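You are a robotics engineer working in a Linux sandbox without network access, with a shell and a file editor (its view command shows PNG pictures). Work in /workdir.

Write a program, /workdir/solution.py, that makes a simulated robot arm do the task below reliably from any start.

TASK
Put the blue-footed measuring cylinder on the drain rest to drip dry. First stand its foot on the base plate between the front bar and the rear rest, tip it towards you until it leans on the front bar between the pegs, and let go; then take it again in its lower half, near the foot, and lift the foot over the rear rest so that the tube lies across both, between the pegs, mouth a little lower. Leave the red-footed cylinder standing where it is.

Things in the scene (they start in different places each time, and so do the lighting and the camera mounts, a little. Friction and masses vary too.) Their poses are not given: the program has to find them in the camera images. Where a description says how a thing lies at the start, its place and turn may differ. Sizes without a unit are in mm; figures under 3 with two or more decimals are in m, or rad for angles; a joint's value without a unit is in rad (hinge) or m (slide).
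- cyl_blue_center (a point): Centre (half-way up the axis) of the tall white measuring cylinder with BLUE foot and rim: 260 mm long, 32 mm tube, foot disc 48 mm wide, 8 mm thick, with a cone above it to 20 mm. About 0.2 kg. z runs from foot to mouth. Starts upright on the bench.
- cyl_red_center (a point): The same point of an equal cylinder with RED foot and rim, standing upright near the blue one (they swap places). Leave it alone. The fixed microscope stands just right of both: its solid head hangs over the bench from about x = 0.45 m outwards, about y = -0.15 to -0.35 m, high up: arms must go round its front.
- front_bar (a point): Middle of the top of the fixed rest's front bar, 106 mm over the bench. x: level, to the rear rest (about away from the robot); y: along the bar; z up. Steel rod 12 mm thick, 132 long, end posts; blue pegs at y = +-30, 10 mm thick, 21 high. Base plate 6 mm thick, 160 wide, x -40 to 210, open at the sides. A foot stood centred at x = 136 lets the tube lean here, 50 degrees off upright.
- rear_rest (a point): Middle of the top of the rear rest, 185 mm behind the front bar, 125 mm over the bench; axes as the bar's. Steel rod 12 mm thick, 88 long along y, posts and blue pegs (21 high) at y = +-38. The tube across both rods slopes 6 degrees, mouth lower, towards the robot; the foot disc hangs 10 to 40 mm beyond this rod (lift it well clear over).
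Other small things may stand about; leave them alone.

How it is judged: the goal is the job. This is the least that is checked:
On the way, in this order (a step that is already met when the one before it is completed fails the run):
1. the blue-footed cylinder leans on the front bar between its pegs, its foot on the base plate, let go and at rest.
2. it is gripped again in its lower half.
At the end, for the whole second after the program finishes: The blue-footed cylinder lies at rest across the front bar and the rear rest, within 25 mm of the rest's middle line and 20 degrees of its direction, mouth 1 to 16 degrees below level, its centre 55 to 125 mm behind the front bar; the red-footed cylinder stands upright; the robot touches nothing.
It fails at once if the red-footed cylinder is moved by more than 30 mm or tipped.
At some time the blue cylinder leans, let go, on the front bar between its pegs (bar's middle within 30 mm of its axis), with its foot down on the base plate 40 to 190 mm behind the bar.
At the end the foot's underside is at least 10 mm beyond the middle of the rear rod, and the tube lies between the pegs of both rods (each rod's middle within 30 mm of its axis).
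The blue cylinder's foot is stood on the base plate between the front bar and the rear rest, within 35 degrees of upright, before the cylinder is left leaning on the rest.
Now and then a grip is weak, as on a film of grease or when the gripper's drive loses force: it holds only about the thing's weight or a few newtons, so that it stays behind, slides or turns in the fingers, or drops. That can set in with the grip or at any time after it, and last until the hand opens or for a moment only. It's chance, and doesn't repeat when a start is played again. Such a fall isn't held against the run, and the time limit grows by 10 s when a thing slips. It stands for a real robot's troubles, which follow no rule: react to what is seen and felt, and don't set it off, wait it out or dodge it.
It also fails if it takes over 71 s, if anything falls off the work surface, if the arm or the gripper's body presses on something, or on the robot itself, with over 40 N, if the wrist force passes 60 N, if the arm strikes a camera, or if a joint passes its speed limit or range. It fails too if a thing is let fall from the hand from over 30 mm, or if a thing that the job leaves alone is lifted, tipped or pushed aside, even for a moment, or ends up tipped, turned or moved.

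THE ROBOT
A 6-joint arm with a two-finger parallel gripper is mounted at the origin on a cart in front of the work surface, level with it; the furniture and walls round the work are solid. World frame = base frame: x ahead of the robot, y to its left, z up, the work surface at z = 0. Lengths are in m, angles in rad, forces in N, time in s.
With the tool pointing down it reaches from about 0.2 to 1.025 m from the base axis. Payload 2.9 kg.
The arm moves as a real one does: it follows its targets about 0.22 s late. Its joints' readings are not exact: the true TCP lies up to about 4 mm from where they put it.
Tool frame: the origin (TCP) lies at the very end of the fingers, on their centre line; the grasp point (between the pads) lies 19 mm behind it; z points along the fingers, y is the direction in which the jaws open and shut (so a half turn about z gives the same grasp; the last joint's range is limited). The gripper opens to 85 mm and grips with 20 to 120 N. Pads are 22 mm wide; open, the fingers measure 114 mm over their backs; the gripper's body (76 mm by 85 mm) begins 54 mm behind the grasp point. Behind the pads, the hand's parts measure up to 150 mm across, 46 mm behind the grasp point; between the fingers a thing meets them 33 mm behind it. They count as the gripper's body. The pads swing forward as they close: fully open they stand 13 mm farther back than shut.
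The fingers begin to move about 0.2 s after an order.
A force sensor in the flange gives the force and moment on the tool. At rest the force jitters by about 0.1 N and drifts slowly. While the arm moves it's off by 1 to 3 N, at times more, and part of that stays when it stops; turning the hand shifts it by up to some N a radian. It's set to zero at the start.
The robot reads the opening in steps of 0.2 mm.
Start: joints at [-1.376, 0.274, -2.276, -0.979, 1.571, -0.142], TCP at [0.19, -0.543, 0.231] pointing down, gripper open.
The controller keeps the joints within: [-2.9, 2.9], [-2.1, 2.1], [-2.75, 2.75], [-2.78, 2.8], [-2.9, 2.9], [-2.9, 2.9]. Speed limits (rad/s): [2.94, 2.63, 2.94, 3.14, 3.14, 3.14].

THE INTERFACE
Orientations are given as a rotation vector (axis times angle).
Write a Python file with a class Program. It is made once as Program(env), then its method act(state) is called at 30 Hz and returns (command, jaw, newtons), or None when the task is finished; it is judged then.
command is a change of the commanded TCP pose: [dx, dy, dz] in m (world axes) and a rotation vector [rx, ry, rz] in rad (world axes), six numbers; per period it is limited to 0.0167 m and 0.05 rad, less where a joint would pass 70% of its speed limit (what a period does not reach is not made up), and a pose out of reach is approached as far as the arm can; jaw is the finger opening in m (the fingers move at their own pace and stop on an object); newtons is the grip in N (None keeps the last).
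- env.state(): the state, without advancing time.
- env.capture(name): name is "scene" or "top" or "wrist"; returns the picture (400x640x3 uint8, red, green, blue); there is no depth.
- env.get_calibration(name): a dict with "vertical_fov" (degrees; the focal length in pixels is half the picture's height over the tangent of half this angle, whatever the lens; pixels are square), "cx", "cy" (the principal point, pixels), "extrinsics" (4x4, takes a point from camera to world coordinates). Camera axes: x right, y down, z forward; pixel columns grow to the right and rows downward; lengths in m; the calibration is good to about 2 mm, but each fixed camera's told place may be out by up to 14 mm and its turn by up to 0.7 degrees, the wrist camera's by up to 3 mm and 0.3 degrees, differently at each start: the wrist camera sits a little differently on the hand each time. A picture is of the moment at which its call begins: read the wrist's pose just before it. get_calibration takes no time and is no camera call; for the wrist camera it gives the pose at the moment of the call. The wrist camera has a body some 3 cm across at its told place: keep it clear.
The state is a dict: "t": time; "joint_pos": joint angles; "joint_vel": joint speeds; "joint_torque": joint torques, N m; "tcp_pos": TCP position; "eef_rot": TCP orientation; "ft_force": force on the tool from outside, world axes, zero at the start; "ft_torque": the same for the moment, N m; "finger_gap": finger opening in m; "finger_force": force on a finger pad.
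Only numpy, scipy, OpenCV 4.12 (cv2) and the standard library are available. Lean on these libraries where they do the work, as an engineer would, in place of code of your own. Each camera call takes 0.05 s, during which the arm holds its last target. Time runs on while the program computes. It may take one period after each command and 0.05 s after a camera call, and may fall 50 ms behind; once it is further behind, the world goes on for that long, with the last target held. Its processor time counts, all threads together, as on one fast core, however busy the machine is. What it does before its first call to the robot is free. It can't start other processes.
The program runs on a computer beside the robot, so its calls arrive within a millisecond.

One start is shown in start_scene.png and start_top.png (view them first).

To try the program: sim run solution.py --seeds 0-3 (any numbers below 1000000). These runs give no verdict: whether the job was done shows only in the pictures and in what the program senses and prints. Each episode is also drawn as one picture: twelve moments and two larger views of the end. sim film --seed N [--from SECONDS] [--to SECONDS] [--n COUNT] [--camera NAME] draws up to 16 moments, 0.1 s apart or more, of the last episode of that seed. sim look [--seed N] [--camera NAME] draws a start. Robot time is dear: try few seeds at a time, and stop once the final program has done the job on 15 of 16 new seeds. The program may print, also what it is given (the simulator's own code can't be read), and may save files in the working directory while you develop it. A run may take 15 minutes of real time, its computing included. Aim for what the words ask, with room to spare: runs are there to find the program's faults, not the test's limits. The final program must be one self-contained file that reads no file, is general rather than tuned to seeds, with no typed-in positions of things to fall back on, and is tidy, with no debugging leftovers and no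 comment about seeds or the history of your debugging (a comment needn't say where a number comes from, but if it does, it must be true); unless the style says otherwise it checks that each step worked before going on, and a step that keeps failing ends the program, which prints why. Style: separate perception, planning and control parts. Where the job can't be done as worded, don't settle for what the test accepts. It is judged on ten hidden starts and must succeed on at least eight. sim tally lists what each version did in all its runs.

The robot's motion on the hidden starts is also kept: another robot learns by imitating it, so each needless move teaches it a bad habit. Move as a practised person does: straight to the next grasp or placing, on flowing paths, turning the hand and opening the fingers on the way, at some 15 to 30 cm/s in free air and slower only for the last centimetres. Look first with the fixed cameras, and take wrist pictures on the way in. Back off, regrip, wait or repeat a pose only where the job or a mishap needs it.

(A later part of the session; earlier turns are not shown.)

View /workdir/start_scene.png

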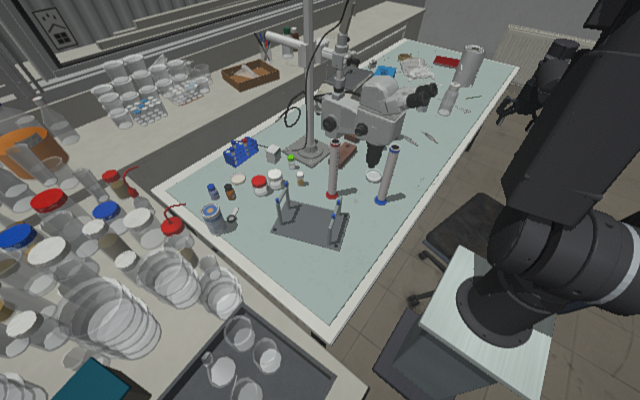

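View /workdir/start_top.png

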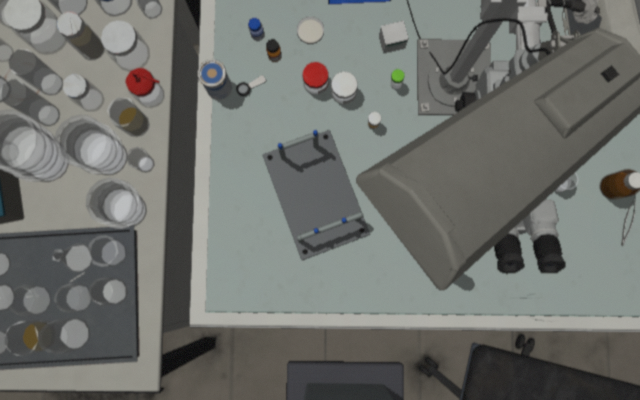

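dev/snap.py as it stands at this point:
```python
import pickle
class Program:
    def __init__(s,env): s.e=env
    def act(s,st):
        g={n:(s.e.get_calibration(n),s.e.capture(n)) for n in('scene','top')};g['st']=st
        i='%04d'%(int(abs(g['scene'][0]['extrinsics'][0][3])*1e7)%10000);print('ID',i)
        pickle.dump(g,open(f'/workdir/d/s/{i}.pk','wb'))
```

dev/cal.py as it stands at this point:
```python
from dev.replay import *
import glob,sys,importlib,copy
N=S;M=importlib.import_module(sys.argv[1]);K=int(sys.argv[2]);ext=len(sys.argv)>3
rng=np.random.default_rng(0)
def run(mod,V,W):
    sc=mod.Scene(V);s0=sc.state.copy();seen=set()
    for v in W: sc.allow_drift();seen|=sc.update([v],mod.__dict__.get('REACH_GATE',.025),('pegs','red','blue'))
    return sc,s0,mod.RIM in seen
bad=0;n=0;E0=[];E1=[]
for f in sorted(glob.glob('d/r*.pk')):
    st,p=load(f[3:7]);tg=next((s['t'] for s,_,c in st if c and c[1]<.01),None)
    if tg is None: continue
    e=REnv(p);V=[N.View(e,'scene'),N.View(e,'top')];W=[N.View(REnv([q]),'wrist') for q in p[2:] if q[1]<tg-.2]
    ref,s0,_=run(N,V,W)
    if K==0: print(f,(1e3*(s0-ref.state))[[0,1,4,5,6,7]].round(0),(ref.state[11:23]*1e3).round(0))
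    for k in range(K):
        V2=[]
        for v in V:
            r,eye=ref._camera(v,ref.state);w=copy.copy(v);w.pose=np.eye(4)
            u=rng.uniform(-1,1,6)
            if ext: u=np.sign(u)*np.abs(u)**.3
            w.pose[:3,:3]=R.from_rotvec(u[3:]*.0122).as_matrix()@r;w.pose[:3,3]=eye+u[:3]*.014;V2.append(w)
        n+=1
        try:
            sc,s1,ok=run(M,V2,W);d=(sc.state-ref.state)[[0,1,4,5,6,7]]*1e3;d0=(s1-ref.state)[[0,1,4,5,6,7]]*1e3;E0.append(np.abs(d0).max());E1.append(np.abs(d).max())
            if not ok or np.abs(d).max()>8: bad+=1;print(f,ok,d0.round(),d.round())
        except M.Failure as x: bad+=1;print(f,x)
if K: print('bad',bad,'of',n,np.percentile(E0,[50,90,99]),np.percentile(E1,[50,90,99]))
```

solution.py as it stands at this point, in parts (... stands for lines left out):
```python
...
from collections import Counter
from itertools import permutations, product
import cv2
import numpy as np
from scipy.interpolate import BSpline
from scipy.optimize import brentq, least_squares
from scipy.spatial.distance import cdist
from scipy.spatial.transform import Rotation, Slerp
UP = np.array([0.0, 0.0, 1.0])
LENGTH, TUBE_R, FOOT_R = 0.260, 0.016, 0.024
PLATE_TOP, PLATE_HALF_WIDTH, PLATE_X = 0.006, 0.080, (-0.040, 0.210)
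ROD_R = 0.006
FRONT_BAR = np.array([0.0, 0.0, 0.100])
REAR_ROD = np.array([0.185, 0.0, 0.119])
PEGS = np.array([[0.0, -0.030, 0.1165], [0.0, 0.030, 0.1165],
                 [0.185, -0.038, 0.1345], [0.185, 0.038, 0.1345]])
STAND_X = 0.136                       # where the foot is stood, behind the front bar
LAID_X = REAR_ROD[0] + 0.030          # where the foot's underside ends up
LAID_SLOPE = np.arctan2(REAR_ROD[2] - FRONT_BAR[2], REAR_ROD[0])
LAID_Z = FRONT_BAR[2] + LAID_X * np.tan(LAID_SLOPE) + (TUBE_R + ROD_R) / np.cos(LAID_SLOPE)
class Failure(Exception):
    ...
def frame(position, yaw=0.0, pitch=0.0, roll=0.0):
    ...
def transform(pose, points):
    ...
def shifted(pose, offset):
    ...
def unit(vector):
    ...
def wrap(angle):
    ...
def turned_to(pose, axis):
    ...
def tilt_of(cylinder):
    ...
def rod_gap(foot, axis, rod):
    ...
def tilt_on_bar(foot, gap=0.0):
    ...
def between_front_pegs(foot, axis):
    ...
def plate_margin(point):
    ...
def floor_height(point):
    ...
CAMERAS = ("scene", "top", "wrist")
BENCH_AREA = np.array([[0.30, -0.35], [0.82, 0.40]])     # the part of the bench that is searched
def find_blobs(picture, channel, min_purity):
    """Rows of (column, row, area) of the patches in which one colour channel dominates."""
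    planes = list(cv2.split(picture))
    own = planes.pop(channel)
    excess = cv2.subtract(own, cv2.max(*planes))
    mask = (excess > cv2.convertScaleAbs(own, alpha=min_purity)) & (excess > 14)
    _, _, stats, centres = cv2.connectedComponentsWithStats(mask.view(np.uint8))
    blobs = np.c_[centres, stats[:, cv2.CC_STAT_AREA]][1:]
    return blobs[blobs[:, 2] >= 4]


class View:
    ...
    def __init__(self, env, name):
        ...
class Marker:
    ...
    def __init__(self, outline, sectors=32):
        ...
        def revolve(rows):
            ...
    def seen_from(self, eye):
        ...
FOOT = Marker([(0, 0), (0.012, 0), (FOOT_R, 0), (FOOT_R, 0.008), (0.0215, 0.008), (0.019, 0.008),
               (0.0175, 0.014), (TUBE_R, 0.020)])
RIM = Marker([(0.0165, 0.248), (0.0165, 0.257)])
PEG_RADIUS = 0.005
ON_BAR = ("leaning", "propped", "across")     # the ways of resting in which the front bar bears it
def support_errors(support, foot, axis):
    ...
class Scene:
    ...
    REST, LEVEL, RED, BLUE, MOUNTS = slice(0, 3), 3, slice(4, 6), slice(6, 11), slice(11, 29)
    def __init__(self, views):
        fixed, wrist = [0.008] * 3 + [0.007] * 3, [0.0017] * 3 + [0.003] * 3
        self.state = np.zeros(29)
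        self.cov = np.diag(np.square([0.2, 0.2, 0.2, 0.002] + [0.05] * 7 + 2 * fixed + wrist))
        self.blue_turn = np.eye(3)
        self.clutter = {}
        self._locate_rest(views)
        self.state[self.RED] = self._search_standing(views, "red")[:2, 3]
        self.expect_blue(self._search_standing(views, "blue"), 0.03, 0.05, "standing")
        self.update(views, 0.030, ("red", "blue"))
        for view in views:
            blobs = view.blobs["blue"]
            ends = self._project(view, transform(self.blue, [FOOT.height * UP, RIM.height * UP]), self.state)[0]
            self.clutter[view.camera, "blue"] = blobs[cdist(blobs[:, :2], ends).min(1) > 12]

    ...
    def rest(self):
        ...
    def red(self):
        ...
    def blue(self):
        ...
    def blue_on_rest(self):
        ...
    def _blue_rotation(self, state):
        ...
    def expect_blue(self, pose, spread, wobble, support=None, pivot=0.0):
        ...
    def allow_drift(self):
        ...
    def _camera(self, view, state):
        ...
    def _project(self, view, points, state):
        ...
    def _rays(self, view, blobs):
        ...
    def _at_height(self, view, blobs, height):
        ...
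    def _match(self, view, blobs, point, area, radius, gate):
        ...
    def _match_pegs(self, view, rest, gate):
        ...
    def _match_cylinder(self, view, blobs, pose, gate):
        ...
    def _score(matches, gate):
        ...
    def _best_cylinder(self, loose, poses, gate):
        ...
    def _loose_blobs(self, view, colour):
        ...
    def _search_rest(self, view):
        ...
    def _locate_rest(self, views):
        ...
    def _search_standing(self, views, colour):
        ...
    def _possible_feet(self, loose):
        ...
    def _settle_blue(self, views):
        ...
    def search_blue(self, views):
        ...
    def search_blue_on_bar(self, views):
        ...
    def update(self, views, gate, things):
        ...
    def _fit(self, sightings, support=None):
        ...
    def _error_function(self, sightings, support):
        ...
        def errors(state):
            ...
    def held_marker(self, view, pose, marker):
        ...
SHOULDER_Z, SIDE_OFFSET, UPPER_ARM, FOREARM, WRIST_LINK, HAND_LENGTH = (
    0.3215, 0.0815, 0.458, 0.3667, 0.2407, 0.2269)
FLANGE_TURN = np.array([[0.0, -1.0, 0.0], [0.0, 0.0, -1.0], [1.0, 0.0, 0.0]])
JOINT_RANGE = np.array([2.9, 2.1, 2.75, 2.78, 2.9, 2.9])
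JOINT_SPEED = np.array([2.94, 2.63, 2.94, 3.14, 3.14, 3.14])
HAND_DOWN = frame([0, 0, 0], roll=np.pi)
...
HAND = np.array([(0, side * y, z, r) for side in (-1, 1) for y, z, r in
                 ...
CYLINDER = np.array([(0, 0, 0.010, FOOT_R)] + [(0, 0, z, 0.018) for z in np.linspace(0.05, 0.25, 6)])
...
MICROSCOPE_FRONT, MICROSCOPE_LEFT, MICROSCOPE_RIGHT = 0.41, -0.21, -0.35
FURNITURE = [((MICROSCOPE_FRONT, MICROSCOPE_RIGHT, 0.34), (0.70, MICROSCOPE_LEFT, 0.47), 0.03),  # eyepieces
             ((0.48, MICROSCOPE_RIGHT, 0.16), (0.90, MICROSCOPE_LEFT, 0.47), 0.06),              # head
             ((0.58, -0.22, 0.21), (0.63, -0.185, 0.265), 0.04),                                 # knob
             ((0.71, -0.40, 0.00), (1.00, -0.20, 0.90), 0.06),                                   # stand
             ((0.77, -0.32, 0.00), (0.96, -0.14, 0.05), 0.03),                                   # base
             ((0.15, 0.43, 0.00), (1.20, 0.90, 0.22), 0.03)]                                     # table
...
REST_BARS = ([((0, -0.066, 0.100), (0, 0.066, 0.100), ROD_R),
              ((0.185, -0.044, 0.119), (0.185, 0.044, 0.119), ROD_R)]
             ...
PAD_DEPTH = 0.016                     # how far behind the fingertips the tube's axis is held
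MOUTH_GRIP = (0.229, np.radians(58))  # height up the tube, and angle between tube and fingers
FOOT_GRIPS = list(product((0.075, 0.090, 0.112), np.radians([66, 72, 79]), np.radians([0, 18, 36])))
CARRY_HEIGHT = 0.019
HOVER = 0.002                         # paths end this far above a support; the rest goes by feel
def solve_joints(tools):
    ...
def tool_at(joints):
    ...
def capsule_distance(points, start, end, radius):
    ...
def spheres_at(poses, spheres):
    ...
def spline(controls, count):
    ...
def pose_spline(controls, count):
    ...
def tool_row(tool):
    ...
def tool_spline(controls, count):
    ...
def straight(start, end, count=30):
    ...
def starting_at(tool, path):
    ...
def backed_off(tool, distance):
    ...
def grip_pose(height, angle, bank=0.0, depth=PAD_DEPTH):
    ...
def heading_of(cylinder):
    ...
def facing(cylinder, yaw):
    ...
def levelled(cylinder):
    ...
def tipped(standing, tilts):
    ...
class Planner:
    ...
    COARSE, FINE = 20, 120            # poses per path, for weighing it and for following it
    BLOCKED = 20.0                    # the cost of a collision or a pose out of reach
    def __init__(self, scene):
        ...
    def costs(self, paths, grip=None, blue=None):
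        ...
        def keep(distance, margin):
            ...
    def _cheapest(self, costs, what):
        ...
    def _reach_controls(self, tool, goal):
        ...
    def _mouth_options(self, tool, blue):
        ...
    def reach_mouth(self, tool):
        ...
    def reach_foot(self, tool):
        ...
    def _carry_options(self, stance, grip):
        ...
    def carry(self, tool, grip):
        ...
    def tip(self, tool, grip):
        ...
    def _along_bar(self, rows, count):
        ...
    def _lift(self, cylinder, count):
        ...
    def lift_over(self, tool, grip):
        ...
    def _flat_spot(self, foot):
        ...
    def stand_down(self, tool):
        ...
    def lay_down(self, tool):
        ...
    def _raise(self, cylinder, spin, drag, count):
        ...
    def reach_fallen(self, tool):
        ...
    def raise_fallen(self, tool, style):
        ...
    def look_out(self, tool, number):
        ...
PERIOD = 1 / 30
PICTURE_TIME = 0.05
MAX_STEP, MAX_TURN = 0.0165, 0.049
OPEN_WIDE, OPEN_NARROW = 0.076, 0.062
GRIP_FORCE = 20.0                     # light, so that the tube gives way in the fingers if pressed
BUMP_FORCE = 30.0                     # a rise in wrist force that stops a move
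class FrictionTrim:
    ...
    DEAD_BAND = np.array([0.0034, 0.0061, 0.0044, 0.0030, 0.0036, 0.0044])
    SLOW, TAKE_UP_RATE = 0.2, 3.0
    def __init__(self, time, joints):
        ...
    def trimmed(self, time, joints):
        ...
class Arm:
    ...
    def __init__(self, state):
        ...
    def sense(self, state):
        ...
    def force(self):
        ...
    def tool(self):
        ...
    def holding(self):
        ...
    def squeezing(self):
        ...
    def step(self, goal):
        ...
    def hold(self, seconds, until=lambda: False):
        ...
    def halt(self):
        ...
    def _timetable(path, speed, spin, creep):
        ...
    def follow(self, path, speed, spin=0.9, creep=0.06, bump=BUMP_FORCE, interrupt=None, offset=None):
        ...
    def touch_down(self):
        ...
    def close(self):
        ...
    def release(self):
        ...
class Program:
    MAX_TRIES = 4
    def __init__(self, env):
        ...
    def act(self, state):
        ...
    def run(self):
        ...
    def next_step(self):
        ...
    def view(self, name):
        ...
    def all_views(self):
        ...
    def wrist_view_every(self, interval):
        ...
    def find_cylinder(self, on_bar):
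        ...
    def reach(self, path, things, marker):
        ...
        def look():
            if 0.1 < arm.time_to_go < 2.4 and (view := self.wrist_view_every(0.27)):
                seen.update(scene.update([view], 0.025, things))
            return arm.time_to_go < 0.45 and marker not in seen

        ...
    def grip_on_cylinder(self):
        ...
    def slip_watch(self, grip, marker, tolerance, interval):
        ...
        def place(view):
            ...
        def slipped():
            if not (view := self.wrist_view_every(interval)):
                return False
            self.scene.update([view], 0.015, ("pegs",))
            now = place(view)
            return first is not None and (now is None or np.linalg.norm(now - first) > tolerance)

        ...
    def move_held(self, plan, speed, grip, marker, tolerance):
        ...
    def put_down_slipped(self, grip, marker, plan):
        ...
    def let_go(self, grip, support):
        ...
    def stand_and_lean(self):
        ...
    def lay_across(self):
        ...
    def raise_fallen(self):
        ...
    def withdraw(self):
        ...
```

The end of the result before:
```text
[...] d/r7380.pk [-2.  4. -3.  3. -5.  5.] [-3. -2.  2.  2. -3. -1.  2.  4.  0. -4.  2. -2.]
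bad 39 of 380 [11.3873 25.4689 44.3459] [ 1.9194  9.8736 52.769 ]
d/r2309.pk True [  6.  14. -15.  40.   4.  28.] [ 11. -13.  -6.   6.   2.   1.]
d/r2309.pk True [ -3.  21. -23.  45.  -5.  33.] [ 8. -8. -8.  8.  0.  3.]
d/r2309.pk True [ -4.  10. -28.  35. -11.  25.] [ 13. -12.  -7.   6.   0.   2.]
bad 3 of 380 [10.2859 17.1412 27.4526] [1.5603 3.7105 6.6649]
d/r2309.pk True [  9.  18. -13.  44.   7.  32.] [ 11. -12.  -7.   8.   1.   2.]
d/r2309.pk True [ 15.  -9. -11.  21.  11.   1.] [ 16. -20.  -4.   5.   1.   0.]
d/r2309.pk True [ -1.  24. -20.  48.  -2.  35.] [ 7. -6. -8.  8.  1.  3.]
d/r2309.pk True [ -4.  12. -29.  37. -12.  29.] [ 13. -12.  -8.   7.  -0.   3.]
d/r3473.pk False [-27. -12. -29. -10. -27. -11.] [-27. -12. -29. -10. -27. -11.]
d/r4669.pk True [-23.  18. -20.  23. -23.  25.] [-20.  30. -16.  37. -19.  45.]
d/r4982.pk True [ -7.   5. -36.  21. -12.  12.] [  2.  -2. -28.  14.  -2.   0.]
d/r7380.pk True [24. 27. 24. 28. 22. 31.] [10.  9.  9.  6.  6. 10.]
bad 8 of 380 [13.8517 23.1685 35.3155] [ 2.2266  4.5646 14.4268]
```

```bash
cd /workdir && python3 - <<'E'
from dev.replay import *
for i in ('2309',):
    st,p=load(i);e=REnv(p);V=[S.View(e,'scene'),S.View(e,'top')];sc=S.Scene(V)
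    for v in V:
        f=sc._search_rest(v);print(f[0],f[1],len(f[2]))
        for col,pose in(('red',sc.red),('blue',sc.blue)): print(col,[(c[2].round(2),round(m[2],4)) for c,m in sc._match_cylinder(v,sc._loose_blobs(v,col),pose,.05)])
    for q in p[2:18]:
        v=S.View(REnv([q]),'wrist');print(round(q[1],1),len(list(sc._match_pegs(v,sc.rest,.025))),[len(list(sc._match_cylinder(v,sc._loose_blobs(v,c),po,.025))) for c,po in(('red',sc.red),('blue',sc.blue))])
import glob
for f in sorted(glob.glob('d/r*.pk')):
    st,p=load(f[3:7]);e=REnv(p);V=[S.View(e,'scene'),S.View(e,'top')];sc=S.Scene(V);sc.state[11:]=0
    F=[sc._search_rest(v) for v in V];print(f,[(round(x[0],2),len(x[2])) for x in F],None if F[0][1] is None else (F[0][1]-F[1][1]).round(3))
E
```

```text
3.9622425364573983 [0.4643 0.1657 0.5433] 4
red [(np.float64(0.01), np.float64(0.0011)), (np.float64(0.25), np.float64(0.0013))]
blue [(np.float64(0.01), np.float64(0.0004)), (np.float64(0.25), np.float64(0.0005))]
3.927928248231771 [0.4635 0.1659 0.5373] 4
red [(np.float64(0.25), np.float64(0.047))]
blue []
3.0 0 [0, 2]
3.3 0 [0, 2]
3.7 0 [1, 2]
4.0 0 [1, 2]
4.4 0 [1, 1]
4.7 0 [1, 1]
5.1 0 [0, 1]
6.0 0 [0, 1]
6.3 0 [0, 1]
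6.7 0 [0, 0]
7.0 0 [1, 0]
7.4 0 [1, 0]
7.7 0 [2, 0]
8.1 0 [2, 0]
8.4 0 [2, 0]
8.8 2 [2, 0]
d/r0405.pk [(np.float64(3.91), 4), (np.float64(3.96), 4)] [ 0.    -0.001 -0.021]
d/r2309.pk [(np.float64(3.97), 4), (np.float64(3.91), 4)] [-0.007  0.015  0.007]
d/r2972.pk [(np.float64(3.92), 4), (np.float64(3.9), 4)] [-0.021 -0.005 -0.011]
d/r2989.pk [(np.float64(3.91), 4), (np.float64(3.86), 4)] [ 0.007 -0.006  0.019]
d/r3473.pk [(np.float64(3.85), 4), (np.float64(3.92), 4)] [0.014 0.009 0.001]
d/r3611.pk [(np.float64(3.9), 4), (np.float64(3.89), 4)] [-0.021 -0.008 -0.017]
d/r3701.pk [(np.float64(3.85), 4), (np.float64(3.92), 4)] [ 0.013 -0.015  0.01 ]
d/r3806.pk [(np.float64(3.94), 4), (np.float64(3.99), 4)] [-0.022  0.     0.006]
d/r4584.pk [(np.float64(3.88), 4), (np.float64(3.85), 4)] [ 0.009 -0.001  0.023]
d/r4669.pk [(np.float64(3.88), 4), (np.float64(3.93), 4)] [ 0.001  0.    -0.008]
d/r4692.pk [(np.float64(3.91), 4), (np.float64(3.92), 4)] [0.012 0.001 0.01 ]
d/r4982.pk [(np.float64(3.82), 4), (np.float64(3.94), 4)] [-0.011 -0.007 -0.012]
d/r5095.pk [(np.float64(3.8), 4), (np.float64(3.93), 4)] [-0.022  0.012 -0.01 ]
d/r5131.pk [(np.float64(3.89), 4), (np.float64(3.89), 4)] [0.007 0.01  0.009]
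d/r5607.pk [(np.float64(3.95), 4), (np.float64(3.99), 4)] [-0.003 -0.01  -0.002]
d/r5831.pk [(np.float64(3.9), 4), (np.float64(3.96), 4)] [ 0.008 -0.003  0.008]
d/r6656.pk [(np.float64(3.92), 4), (np.float64(3.95), 4)] [0.002 0.014 0.01 ]
d/r6668.pk [(np.float64(3.89), 4), (np.float64(3.98), 4)] [-0.015  0.006 -0.008]
d/r7380.pk [(np.float64(3.96), 4), (np.float64(3.98), 4)] [-0.015 -0.004  0.004]
```

```bash
cd /workdir && python3 - <<'E'
s=open('solution.py').read()
def rep(a,b):
    global s
    assert s.count(a)==1,a
    s=s.replace(a,b)
rep('''                seen.update(scene.update([view], 0.025, things))
''','''                # Until the cylinder is seen, the estimate may be off by enough to mix up the pegs.
                gate, sought = (0.025, things) if seen else (0.045, ("blue",))
                seen.update(scene.update([view], gate, sought))
''')
rep('self.scene.update([view], 0.015, ("pegs",))','self.scene.update([view], 0.025, ("pegs",))')
open('solution.py','w').write(s)
s=open('dev/cal.py').read()
rep("""    for v in W: sc.allow_drift();seen|=sc.update([v],mod.__dict__.get('REACH_GATE',.025),('pegs','red','blue'))
""","""    for v in W:
        sc.allow_drift()
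        if v.carry: sc.update([v],.025,('pegs',))
        else: seen|=sc.update([v],.025,('pegs','red','blue')) if seen else sc.update([v],.045,('blue',))
""")
rep("""W=[N.View(REnv([q]),'wrist') for q in p[2:] if q[1]<tg-.2]
""","""Q=[q for q in p[2:] if q[1]<tg+3 and q[0]=='wrist'];W=[N.View(REnv([q]),'wrist') for q in Q]
    for v,q in zip(W,Q): v.carry=q[1]>tg
""")
open('dev/cal.py','w').write(s)
E
export OMP_NUM_THREADS=1 OPENBLAS_NUM_THREADS=1; python3 -m dev.cal solution 30 > d/c1.txt & python3 -m dev.cal solution 30 x > d/c2.txt; wait; cat d/c1.txt d/c2.txt; sim run dev/snap.py --seeds 300-339 | grep -c ID
```

```text
d/r2309.pk True [ -3.  21. -23.  45.  -5.  33.] [ 9. -8. -6.  7.  1.  2.]
d/r2309.pk True [ -4.  10. -28.  35. -11.  25.] [ 13. -12.  -7.   6.   0.   2.]
d/r2309.pk True [-12.  15. -30.  42. -12.  30.] [  5. -12.  -7.   7.   0.   2.]
d/r2309.pk True [ -5.  12. -28.  37. -11.  25.] [ 11. -12.  -7.   7.   0.   2.]
d/r2309.pk True [ -6.  12. -28.  37.  -9.  25.] [  9. -12.  -8.   7.   0.   2.]
d/r2309.pk True [ -4.   9. -24.  31. -10.  22.] [ 11. -11.  -5.   5.   0.   1.]
d/r2309.pk True [-21.   5. -43.  30. -26.  19.] [  7. -12.  -9.   7.  -1.   2.]
d/r3806.pk True [-14.   1. -15.   2. -14.   1.] [-33.  26. -38.  34. -36.  34.]
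bad 8 of 570 [10.3789 17.0043 32.3274] [ 1.1902  2.9854 10.9259]
d/r0405.pk True [ 17. -13.  14.  -9.  15.  -8.] [ 6. -9.  0. -0. -0. -1.]
d/r2309.pk True [ -4.  12. -29.  37. -12.  29.] [ 13. -13.  -7.   6.   0.   2.]
d/r2309.pk True [ -8.  17. -26.  45.  -8.  33.] [  6. -13.  -7.   7.   1.   2.]
d/r2309.pk True [ -5.  13. -30.  38. -13.  27.] [ 12. -12.  -8.   7.  -0.   2.]
d/r2309.pk True [ -9.  15. -30.  40. -11.  30.] [  8. -11.  -8.   7.   0.   2.]
d/r2309.pk True [ -1.   7. -22.  28.  -8.  21.] [ 12. -11.  -4.   4.   0.   1.]
d/r3806.pk True [-14.  -3. -17.   3. -12.   1.] [-34.  23. -41.  34. -35.  34.]
d/r4669.pk True [-24.  11. -20.  17. -24.  19.] [-20.  28. -14.  35. -19.  44.]
bad 8 of 570 [14.0996 23.6094 37.1892] [ 1.6068  3.8874 11.2875]
40
```

```bash
cd /workdir && python3 - <<'E'
from dev.replay import *
L=[]
for i in ('3806','4669'):
    st,p=load(i);e=REnv(p);V=[S.View(e,'scene'),S.View(e,'top')];sc=S.Scene(V)
    for q in p[2:10]: sc.update([S.View(REnv([q]),'wrist')],.025,('pegs','red','blue'))
    for q in p[2:5]:
        v=S.View(REnv([q]),'wrist');im=q[3].copy()
        eye=(v.pose[:3,3]-sc.blue[:3,3])@sc.blue[:3,:3]
        for m in (S.FOOT,S.RIM):
            c,a=m.seen_from(eye);px,d=sc._project(v,S.transform(sc.blue,c),sc.state);cv2.drawMarker(im,tuple(px.astype(int).tolist()),(255,0,0),0,10);print(i,q[1],px.round(),round(a*(v.focal/d)**2*np.hypot(1,np.linalg.norm(px-v.centre)/v.focal)))
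        print(v.blobs['blue'].round().tolist());L.append(im)
sv('d/a.png',cv2.resize(grid(L,3),None,fx=.75,fy=.75))
st,p=load('2309');e=REnv(p);V=[S.View(e,'scene'),S.View(e,'top')];sc=S.Scene(V);v=V[1];print(v.blobs['red'].round())
eye=(v.pose[:3,3]-sc.red[:3,3])
for m in (S.FOOT,S.RIM):
    c,a=m.seen_from(eye);px,d=sc._project(v,S.transform(sc.red,c),sc.state);print(px,a*(v.focal/d)**2)
E
```

View /workdir/d/a.png

```text
3806 1.95 [255. -37.] 648
3806 1.95 [ 184. -185.] 750
[]
3806 2.3 [351. -28.] 586
3806 2.3 [ 393. -124.] 448
[]
3806 2.65 [402.   2.] 588
3806 2.65 [488.  -1.] 376
[[400.0, 13.0, 269.0], [485.0, 13.0, 190.0]]
4669 1.6 [153.  -2.] 698
4669 1.6 [ -45. -123.] 1081
[[150.0, 7.0, 326.0]]
4669 1.95 [265. -42.] 659
4669 1.95 [ 203. -196.] 776
[]
4669 2.3 [364. -33.] 615
4669 2.3 [ 419. -122.] 465
[]
[[296.  59. 552.]
 [135.  81. 647.]
 [385. 148.  26.]]
[392.2275 154.0829] 175.45376711981407
[404.7654 130.5171] 21.66291368248094
```

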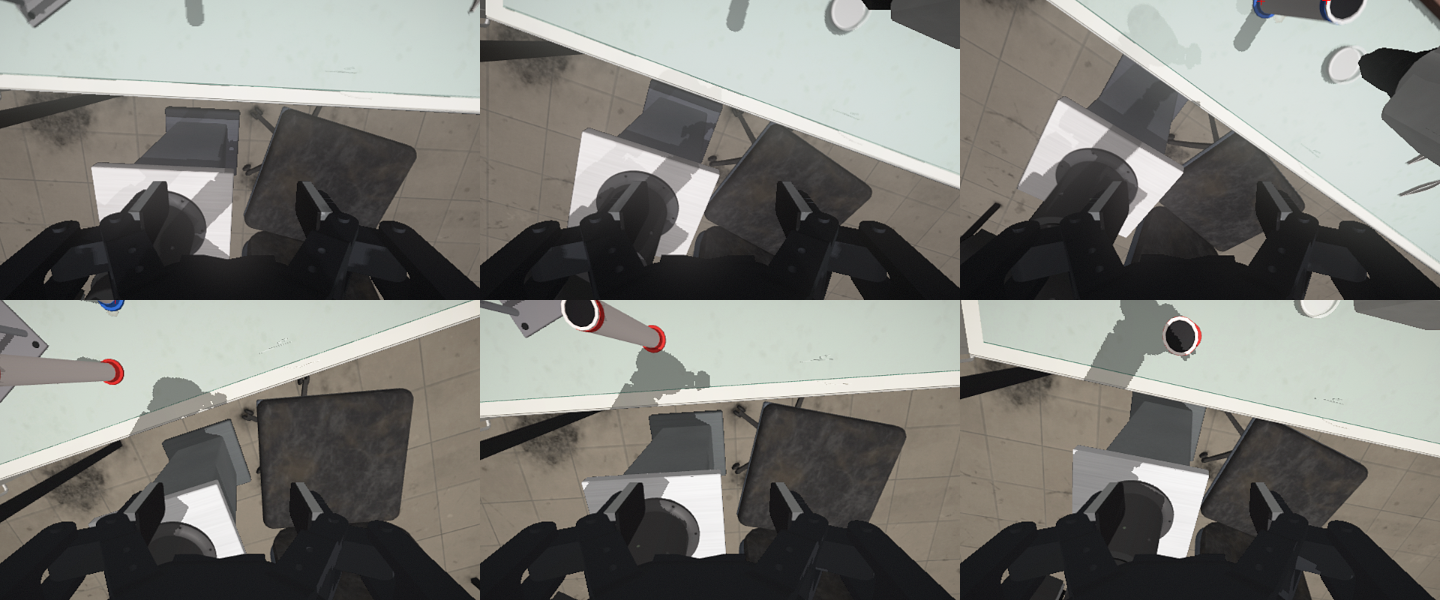

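```bash
cd /workdir && python3 - <<'E'
s=open('solution.py').read()
def rep(a,b):
    global s
    assert s.count(a)==1,a
    s=s.replace(a,b)
rep('''    blobs = np.c_[centres, stats[:, cv2.CC_STAT_AREA]][1:]
    return blobs[blobs[:, 2] >= 4]
''','''    corner, size, area = stats[1:, :2], stats[1:, 2:4], stats[1:, 4]
    whole = ((corner > 0) & (corner + size < mask.shape[::-1])).all(1)
    return np.c_[centres[1:], area][whole & (area >= 4)]
''')
rep("of the patches in which one colour channel dominates.","of the patches, wholly in view, in which one channel dominates.")
rep('self.update(views, 0.030, ("red", "blue"))','self.update(views, 0.020, ("red", "blue"))')
open('solution.py','w').write(s)
E
cat > dev/starts.py <<'E'
from dev.off import *
import glob
grip=S.grip_pose(*S.MOUTH_GRIP);L=[]
for f in sorted(glob.glob('d/s/*.pk')):
    g=pickle.load(open(f,'rb'));e=Env(g);V=[S.View(e,'scene'),S.View(e,'top')]
    try:
        sc=S.Scene(V);P=S.Planner(sc);arm=S.Arm(g['st']);st=sc.state.copy()
        ms=[[''.join('FR'[int(c[2]>.1)] for c,m in sc._match_cylinder(v,sc._loose_blobs(v,col),pose,.004)) for v in V] for col,pose in(('red',sc.red),('blue',sc.blue))]
        pg=[len(list(sc._match_pegs(v,sc.rest,.003))) for v in V]
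        im=g['scene'][1].copy()
        for X,c in((S.transform(sc.rest,S.PEGS),(255,255,0)),(S.transform(sc.red,[[0,0,0],[0,0,.26]]),(255,0,255)),(S.transform(sc.blue,[[0,0,0],[0,0,.26]]),(0,255,0))):
            for p in sc._project(V[0],X,sc.state)[0]: cv2.circle(im,(int(p[0]),int(p[1])),5,c,1)
        L.append(im[100:290,220:420])
        p=P.reach_mouth(arm.tool);c=P.carry(p[-1],grip);tp=P.tip(c[-1],grip)
        sc.expect_blue(tp[-1]@np.linalg.inv(grip),.01,.01);rf=P.reach_foot(tp[-1]);g2=np.linalg.inv(sc.blue)@rf[-1];lo=P.lift_over(rf[-1],g2)
        cs=np.array([P.costs([x],gg)[0] for x,gg in((p,None),(c,grip),(tp,None),(rf,None),(lo,None))])
        print(f[4:8],st[[0,1,2,4,5,6,7]].round(2),pg,ms,cs.round(1),S.tool_row(p[-1])[3].round(1))
    except S.Failure as x: print(f,x)
sv('d/a.png',grid(L,7))
E
export OMP_NUM_THREADS=1 OPENBLAS_NUM_THREADS=1; python3 -m dev.cal solution 30 > d/c1.txt & python3 -m dev.cal solution 30 x > d/c2.txt & python3 -m dev.starts; wait; cat d/c1.txt d/c2.txt
```

View /workdir/d/a.png

```text
0103 [ 0.49  0.2   0.54  0.6  -0.05  0.51  0.04] [4, 4] [['FR', ''], ['FR', 'F']] [1.2 0.4 0.4 0.3 0.3] 0.8
0579 [ 0.49  0.21  0.53  0.69 -0.06  0.45 -0.01] [4, 4] [['FR', ''], ['FR', 'F']] [1.1 0.4 0.4 0.3 0.3] 0.2
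0584 [ 0.49  0.19  0.54  0.47 -0.07  0.57 -0.14] [4, 4] [['FR', ''], ['FR', '']] [1.8 1.3 0.4 0.3 0.3] 1.3
1345 [ 0.48  0.17  0.46  0.67 -0.09  0.43 -0.14] [4, 4] [['FR', ''], ['FR', 'F']] [1.1 0.7 0.4 0.3 0.3] 1.3
1403 [ 0.48  0.21  0.56  0.68 -0.11  0.43 -0.17] [4, 4] [['FR', ''], ['FR', 'F']] [2.  1.7 0.4 0.3 0.3] 1.3
1811 [0.45 0.15 0.39 0.63 0.02 0.47 0.01] [4, 4] [['FR', 'F'], ['FR', 'F']] [1.1 0.5 0.4 0.3 0.3] 1.6
1812 [ 0.5   0.19  0.55  0.66 -0.02  0.49 -0.14] [4, 4] [['FR', ''], ['FR', '']] [1.1 0.7 0.4 0.3 0.3] 1.3
2285 [ 0.47  0.18  0.35  0.48 -0.08  0.65 -0.06] [4, 4] [['FR', 'F'], ['FR', '']] [1.2 0.4 0.4 0.3 0.3] 1.0
2309 [ 0.47  0.18  0.43  0.69 -0.06  0.56 -0.04] [4, 4] [['FR', ''], ['FR', '']] [1.1 0.4 0.4 0.3 0.3] 1.3
2313 [ 0.49  0.16  0.54  0.66 -0.05  0.59  0.06] [4, 4] [['R', ''], ['FR', 'F']] [1.2 0.3 0.4 0.3 0.3] 1.0
2341 [0.48 0.2  0.45 0.61 0.02 0.42 0.05] [4, 4] [['FR', ''], ['FR', 'F']] [1.1 0.7 0.4 0.3 0.3] 0.5
2580 [ 0.49  0.21  0.62  0.47 -0.02  0.56  0.01] [4, 4] [['FR', 'F'], ['FR', '']] [1.2 0.4 0.4 0.3 0.3] 0.8
2805 [ 0.46  0.21  0.54  0.65 -0.03  0.5   0.03] [4, 4] [['FR', ''], ['FR', 'F']] [1.1 0.3 0.4 0.3 0.3] 0.5
3413 [ 0.5   0.21  0.56  0.67 -0.04  0.43  0.03] [4, 4] [['FR', ''], ['FR', 'F']] [1.1 0.5 0.4 0.3 0.3] -0.1
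3633 [ 0.47  0.18  0.64  0.67 -0.07  0.51 -0.08] [4, 4] [['FR', ''], ['FR', 'F']] [1.1 0.5 0.4 0.3 0.3] 1.0
4080 [ 0.46  0.18  0.63  0.46 -0.04  0.62 -0.1 ] [4, 4] [['FR', ''], ['FR', '']] [1.2 0.4 0.4 0.3 0.3] 0.8
4760 [ 0.48  0.18  0.43  0.49 -0.1   0.68 -0.09] [4, 4] [['FR', 'F'], ['FR', '']] [1.3 0.4 0.4 0.3 0.3] 1.0
4866 [0.49 0.19 0.42 0.51 0.02 0.63 0.04] [4, 4] [['FR', ''], ['FR', '']] [1.3 0.3 0.4 0.3 0.3] 1.0
5038 [ 0.47  0.2   0.63  0.5  -0.04  0.68 -0.11] [4, 4] [['FR', 'F'], ['FR', '']] [1.3 0.5 0.4 0.3 0.3] 1.0
5073 [ 0.5   0.22  0.51  0.42 -0.    0.56  0.04] [4, 4] [['FR', 'F'], ['FR', 'F']] [1.2 0.3 0.4 0.4 0.3] -0.1
5282 [ 0.46  0.18  0.61  0.47 -0.05  0.55 -0.11] [4, 4] [['FR', ''], ['FR', '']] [1.4 0.6 0.4 0.3 0.3] 0.5
5394 [ 0.46  0.22  0.6   0.6  -0.01  0.45  0.04] [4, 4] [['FR', ''], ['FR', '']] [1.1 0.4 0.4 0.3 0.3] 0.8
5402 [0.5  0.16 0.5  0.64 0.   0.42 0.07] [4, 4] [['FR', 'F'], ['FR', 'F']] [1.1 0.7 0.4 0.3 0.3] 0.2
5441 [ 0.47  0.17  0.43  0.45 -0.01  0.64 -0.08] [4, 4] [['FR', 'F'], ['FR', '']] [1.2 0.4 0.4 0.3 0.3] 1.0
5457 [ 0.47  0.21  0.44  0.69 -0.02  0.44  0.  ] [4, 4] [['FR', ''], ['FR', 'F']] [1.1 0.4 0.4 0.3 0.3] 0.2
5500 [ 0.5   0.17  0.36  0.48 -0.07  0.54 -0.  ] [4, 4] [['FR', 'F'], ['FR', 'F']] [1.2 0.3 0.4 0.3 0.3] 0.8
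5741 [ 0.5   0.19  0.47  0.43 -0.04  0.71 -0.05] [4, 4] [['FR', 'F'], ['FR', '']] [1.3 0.4 0.4 0.3 0.4] 1.0
5955 [ 0.46  0.22  0.43  0.47 -0.07  0.63 -0.08] [4, 4] [['R', 'F'], ['R', '']] [1.2 0.5 0.4 0.3 0.3] 1.0
6561 [ 0.49  0.21  0.56  0.44  0.01  0.7  -0.04] [4, 4] [['FR', 'F'], ['FR', 'F']] [1.3 0.4 0.4 0.4 0.3] 1.0
6807 [ 0.52  0.21  0.44  0.5  -0.04  0.7  -0.09] [4, 4] [['', 'F'], ['FR', '']] [1.3 0.5 0.4 0.3 0.3] 1.0
6945 [ 0.49  0.19  0.5   0.63 -0.02  0.53 -0.  ] [4, 4] [['FR', ''], ['FR', 'F']] [1.2 0.6 0.4 0.3 0.3] 2.2
7212 [ 0.5   0.2   0.52  0.64 -0.07  0.44  0.03] [4, 4] [['FR', ''], ['FR', 'F']] [1.1 0.4 0.4 0.3 0.3] -0.1
7363 [ 0.48  0.17  0.63  0.45 -0.02  0.56 -0.11] [4, 4] [['FR', 'F'], ['FR', '']] [1.1 0.5 0.4 0.3 0.3] 1.0
8185 [ 0.51  0.17  0.59  0.47 -0.04  0.59 -0.04] [4, 4] [['FR', ''], ['FR', 'F']] [1.2 0.4 0.4 0.3 0.3] 1.0
8405 [0.51 0.19 0.42 0.7  0.02 0.52 0.03] [4, 4] [['FR', 'F'], ['FR', 'F']] [1.1 0.4 0.4 0.3 0.3] 1.0
8800 [ 0.49  0.22  0.54  0.65 -0.08  0.5  -0.11] [4, 4] [['FR', ''], ['FR', '']] [1.1 0.6 0.4 0.3 0.3] 1.3
9184 [ 0.5   0.21  0.38  0.66 -0.05  0.52  0.02] [4, 4] [['FR', ''], ['FR', '']] [1.2 0.4 0.4 0.3 0.3] 0.8
9497 [ 0.48  0.21  0.57  0.44 -0.    0.62  0.08] [4, 4] [['FR', 'F'], ['FR', 'F']] [1.3 0.3 0.4 0.3 0.3] 1.0
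9651 [ 0.5   0.2   0.52  0.66 -0.04  0.5  -0.06] [4, 4] [['FR', ''], ['FR', 'F']] [1.1 0.5 0.4 0.3 0.3] 1.3
9862 [ 0.47  0.2   0.56  0.64 -0.02  0.56  0.06] [4, 4] [['R', ''], ['FR', 'F']] [1.2 0.3 0.4 0.3 0.3] 1.3
9941 [ 0.51  0.2   0.59  0.48 -0.01  0.6  -0.13] [4, 4] [['FR', ''], ['FR', '']] [1.2 0.6 0.4 0.3 0.3] 1.3
bad 0 of 570 [10.338  16.7661 22.8385] [1.1796 2.8516 4.9481]
d/r0405.pk True [ 17. -13.  14.  -9.  15.  -8.] [ 6. -9.  0. -1.  0. -1.]
d/r4982.pk True [ 7.  5. 15.  3. 10.  3.] [ 2.  0.  9. -1.  5. -0.]
bad 2 of 570 [14.0714 23.0189 30.8261] [1.5714 3.851  6.5044]
```

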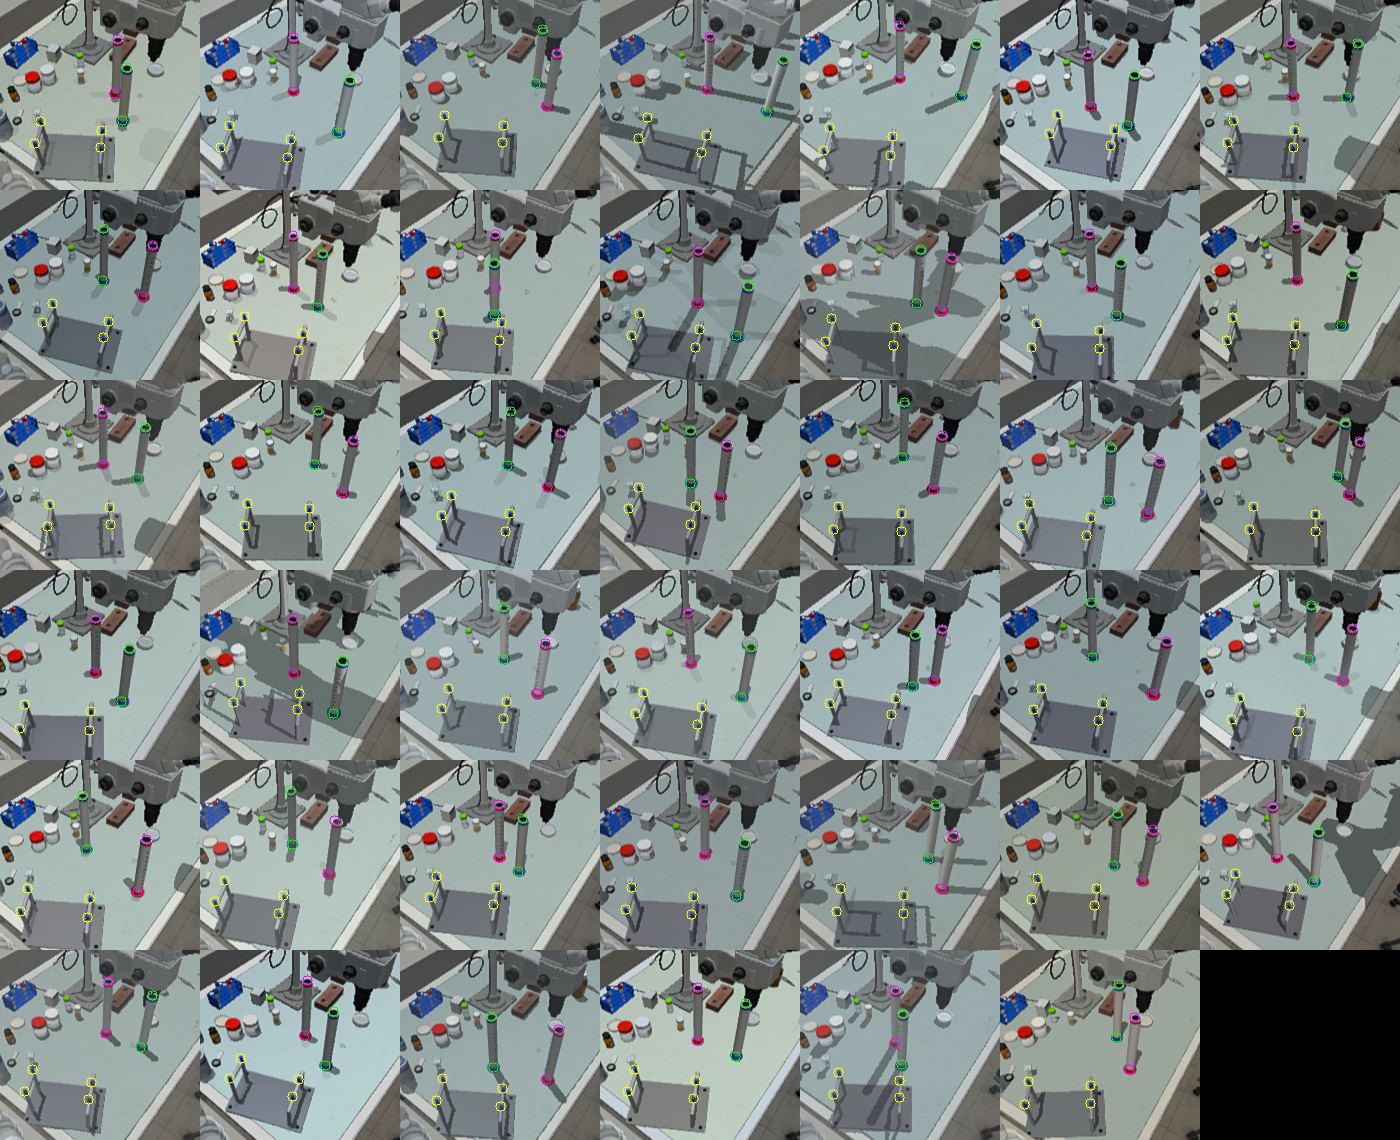

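```bash
cd /workdir && python3 - <<'E'
from dev.off import *
import glob
from itertools import product
grip=S.grip_pose(*S.MOUTH_GRIP)
for f in sorted(glob.glob('d/s/*.pk')):
    g=pickle.load(open(f,'rb'));e=Env(g);V=[S.View(e,'scene'),S.View(e,'top')];sc=S.Scene(V);sc.clutter={};o=[]
    for col,true in(('red',sc.red),('blue',sc.blue)):
        loose=[(v,sc._loose_blobs(v,col)) for v in V]
        poses=[S.frame([*p[:2],0.]) for (v,b),m in product(loose,(S.FOOT,S.RIM)) for p in sc._at_height(v,b,m.height)]
        poses=[p for p in poses if S.plate_margin(S.transform(np.linalg.inv(sc.rest),p[:3,3]))<0]
        near=[p for p in poses if np.linalg.norm((p-true)[:3,3])<.03];far=[p for p in poses if np.linalg.norm((p-true)[:3,3])>=.03]
        b,s=sc._best_cylinder(loose,far,.03);o+=[round(sc._best_cylinder(loose,near,.03)[1],1),round(s,1),None if s==0 else b[:2,3].round(2)]
    P=S.Planner(sc);arm=S.Arm(g['st'])
    p=P.reach_mouth(arm.tool);c=P.carry(p[-1],grip);tp=P.tip(c[-1],grip)
    sc.expect_blue(tp[-1]@np.linalg.inv(grip),.01,.01);rf=P.reach_foot(tp[-1]);g2=np.linalg.inv(sc.blue)@rf[-1];lo=P.lift_over(rf[-1],g2)
    print(f[4:8],*o,np.array([S.solve_joints(x)[2].max() for x in(p,c,tp,rf,lo)]).round(2))
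E
```

```text
0103 1.7 0.8 [0.71 0.29] 2.6 1.1 [0.48 0.05] [-0.27 -0.33 -0.23 -0.23 -0.24]
0579 1.8 0.8 [0.71 0.27] 2.6 0.9 [0.77 0.29] [-0.27 -0.31 -0.23 -0.23 -0.25]
0584 1.7 0.6 [ 0.45 -0.03] 1.8 0.8 [0.78 0.31] [-0.27 -0.33 -0.21 -0.21 -0.22]
1345 1.8 0.8 [0.53 0.1 ] 2.6 0.8 [0.77 0.28] [-0.13 -0.13 -0.16 -0.16 -0.23]
1403 1.8 0.8 [0.72 0.27] 2.6 0.8 [0.78 0.3 ] [-0.12 -0.12 -0.22 -0.22 -0.23]
1811 2.6 0.9 [ 0.47 -0.21] 2.6 0.8 [0.67 0.36] [-0.23 -0.23 -0.08 -0.08 -0.15]
1812 1.8 0.8 [0.71 0.29] 2.2 0.8 [0.76 0.31] [-0.27 -0.3  -0.22 -0.22 -0.24]
2285 2.6 0.8 [0.71 0.29] 1.8 0.8 [0.77 0.31] [-0.27 -0.41 -0.16 -0.16 -0.24]
2309 1.8 0.8 [0.71 0.28] 1.8 0.9 [0.77 0.3 ] [-0.27 -0.39 -0.16 -0.16 -0.23]
2313 0.9 0.8 [0.74 0.28] 2.6 0.8 [0.8 0.3] [-0.27 -0.41 -0.18 -0.18 -0.19]
2341 1.8 0.8 [0.72 0.29] 2.5 0.8 [0.68 0.37] [-0.27 -0.14 -0.2  -0.2  -0.19]
2580 2.6 1.7 [0.45 0.  ] 2.6 0.8 [0.76 0.31] [-0.27 -0.34 -0.23 -0.23 -0.25]
2805 1.7 0.8 [0.72 0.29] 2.6 0.8 [0.68 0.37] [-0.27 -0.43 -0.16 -0.16 -0.23]
3413 1.8 0.9 [ 0.47 -0.2 ] 2.6 0.8 [0.77 0.3 ] [-0.27 -0.29 -0.24 -0.24 -0.26]
3633 1.7 0.8 [0.73 0.28] 2.6 0.8 [0.79 0.3 ] [-0.27 -0.47 -0.15 -0.15 -0.17]
4080 1.7 1.2 [ 0.45 -0.01] 1.8 0.8 [0.78 0.3 ] [-0.27 -0.5  -0.13 -0.13 -0.19]
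4760 2.7 0.8 [0.72 0.28] 1.8 0.9 [0.78 0.3 ] [-0.27 -0.41 -0.17 -0.17 -0.24]
4866 1.8 0 None 1.8 0.9 [0.79 0.28] [-0.27 -0.33 -0.22 -0.22 -0.22]
5038 2.6 0.8 [0.72 0.29] 1.8 0.8 [0.78 0.31] [-0.27 -0.45 -0.16 -0.16 -0.16]
5073 2.6 0 None 2.6 0.8 [0.77 0.32] [-0.27 -0.28 -0.25 -0.25 -0.19]
5282 1.8 1.1 [ 0.45 -0.02] 1.8 0.8 [0.78 0.31] [-0.27 -0.48 -0.14 -0.14 -0.2 ]
5394 1.8 0.8 [0.7  0.28] 1.7 0.8 [0.76 0.3 ] [-0.27 -0.43 -0.16 -0.16 -0.15]
5402 2.6 0.8 [0.71 0.29] 2.6 0.8 [0.76 0.31] [-0.27 -0.3  -0.22 -0.22 -0.23]
5441 2.6 0 None 1.8 0.8 [0.77 0.29] [-0.27 -0.45 -0.14 -0.14 -0.21]
5457 1.7 0.8 [0.64 0.01] 2.6 0.8 [0.78 0.31] [-0.27 -0.38 -0.19 -0.19 -0.17]
5500 2.6 0.8 [0.73 0.28] 2.6 0.8 [0.78 0.3 ] [-0.27 -0.31 -0.23 -0.23 -0.23]
5741 2.6 1.2 [ 0.42 -0.01] 1.8 0.8 [0.78 0.3 ] [-0.27 -0.33 -0.22 -0.22 -0.23]
5955 1.7 0.9 [ 0.47 -0.23] 0.9 0.8 [0.77 0.31] [-0.27 -0.4  -0.17 -0.17 -0.24]
6561 2.6 0.8 [0.71 0.28] 2.6 0.8 [0.76 0.3 ] [-0.27 -0.33 -0.23 -0.23 -0.14]
6807 0.9 0.8 [0.41 0.14] 1.8 0.8 [0.79 0.3 ] [-0.27 -0.19 -0.2  -0.3  -0.32]
6945 1.8 0.8 [0.71 0.29] 2.6 0.8 [0.77 0.31] [-0.04 -0.12 -0.22 -0.22 -0.22]
7212 1.8 0.8 [0.71 0.29] 2.6 0.8 [0.77 0.31] [-0.27 -0.27 -0.26 -0.26 -0.27]
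7363 2.7 0 None 2.1 0.8 [0.78 0.3 ] [-0.27 -0.46 -0.16 -0.16 -0.18]
8185 1.8 1.1 [ 0.45 -0.02] 2.6 0.9 [0.8  0.28] [-0.27 -0.32 -0.25 -0.25 -0.3 ]
8405 2.6 0.8 [0.73 0.29] 2.6 0.8 [0.69 0.36] [-0.27 -0.28 -0.25 -0.25 -0.26]
8800 1.8 0.8 [0.52 0.11] 1.8 0.8 [0.78 0.31] [-0.27 -0.31 -0.24 -0.24 -0.25]
9184 1.8 0.8 [0.71 0.29] 1.8 0.8 [0.77 0.31] [-0.27 -0.27 -0.25 -0.25 -0.26]
9497 2.6 0.8 [0.78 0.39] 2.6 0.8 [0.78 0.3 ] [-0.27 -0.37 -0.2  -0.2  -0.15]
9651 1.8 0.9 [ 0.48 -0.23] 2.7 0.8 [0.78 0.3 ] [-0.27 -0.29 -0.25 -0.25 -0.26]
9862 0.9 0 None 2.6 0.8 [0.79 0.31] [-0.27 -0.4  -0.18 -0.18 -0.18]
9941 1.7 0.8 [0.73 0.28] 1.8 0.8 [0.78 0.3 ] [-0.27 -0.28 -0.26 -0.26 -0.3 ]
```

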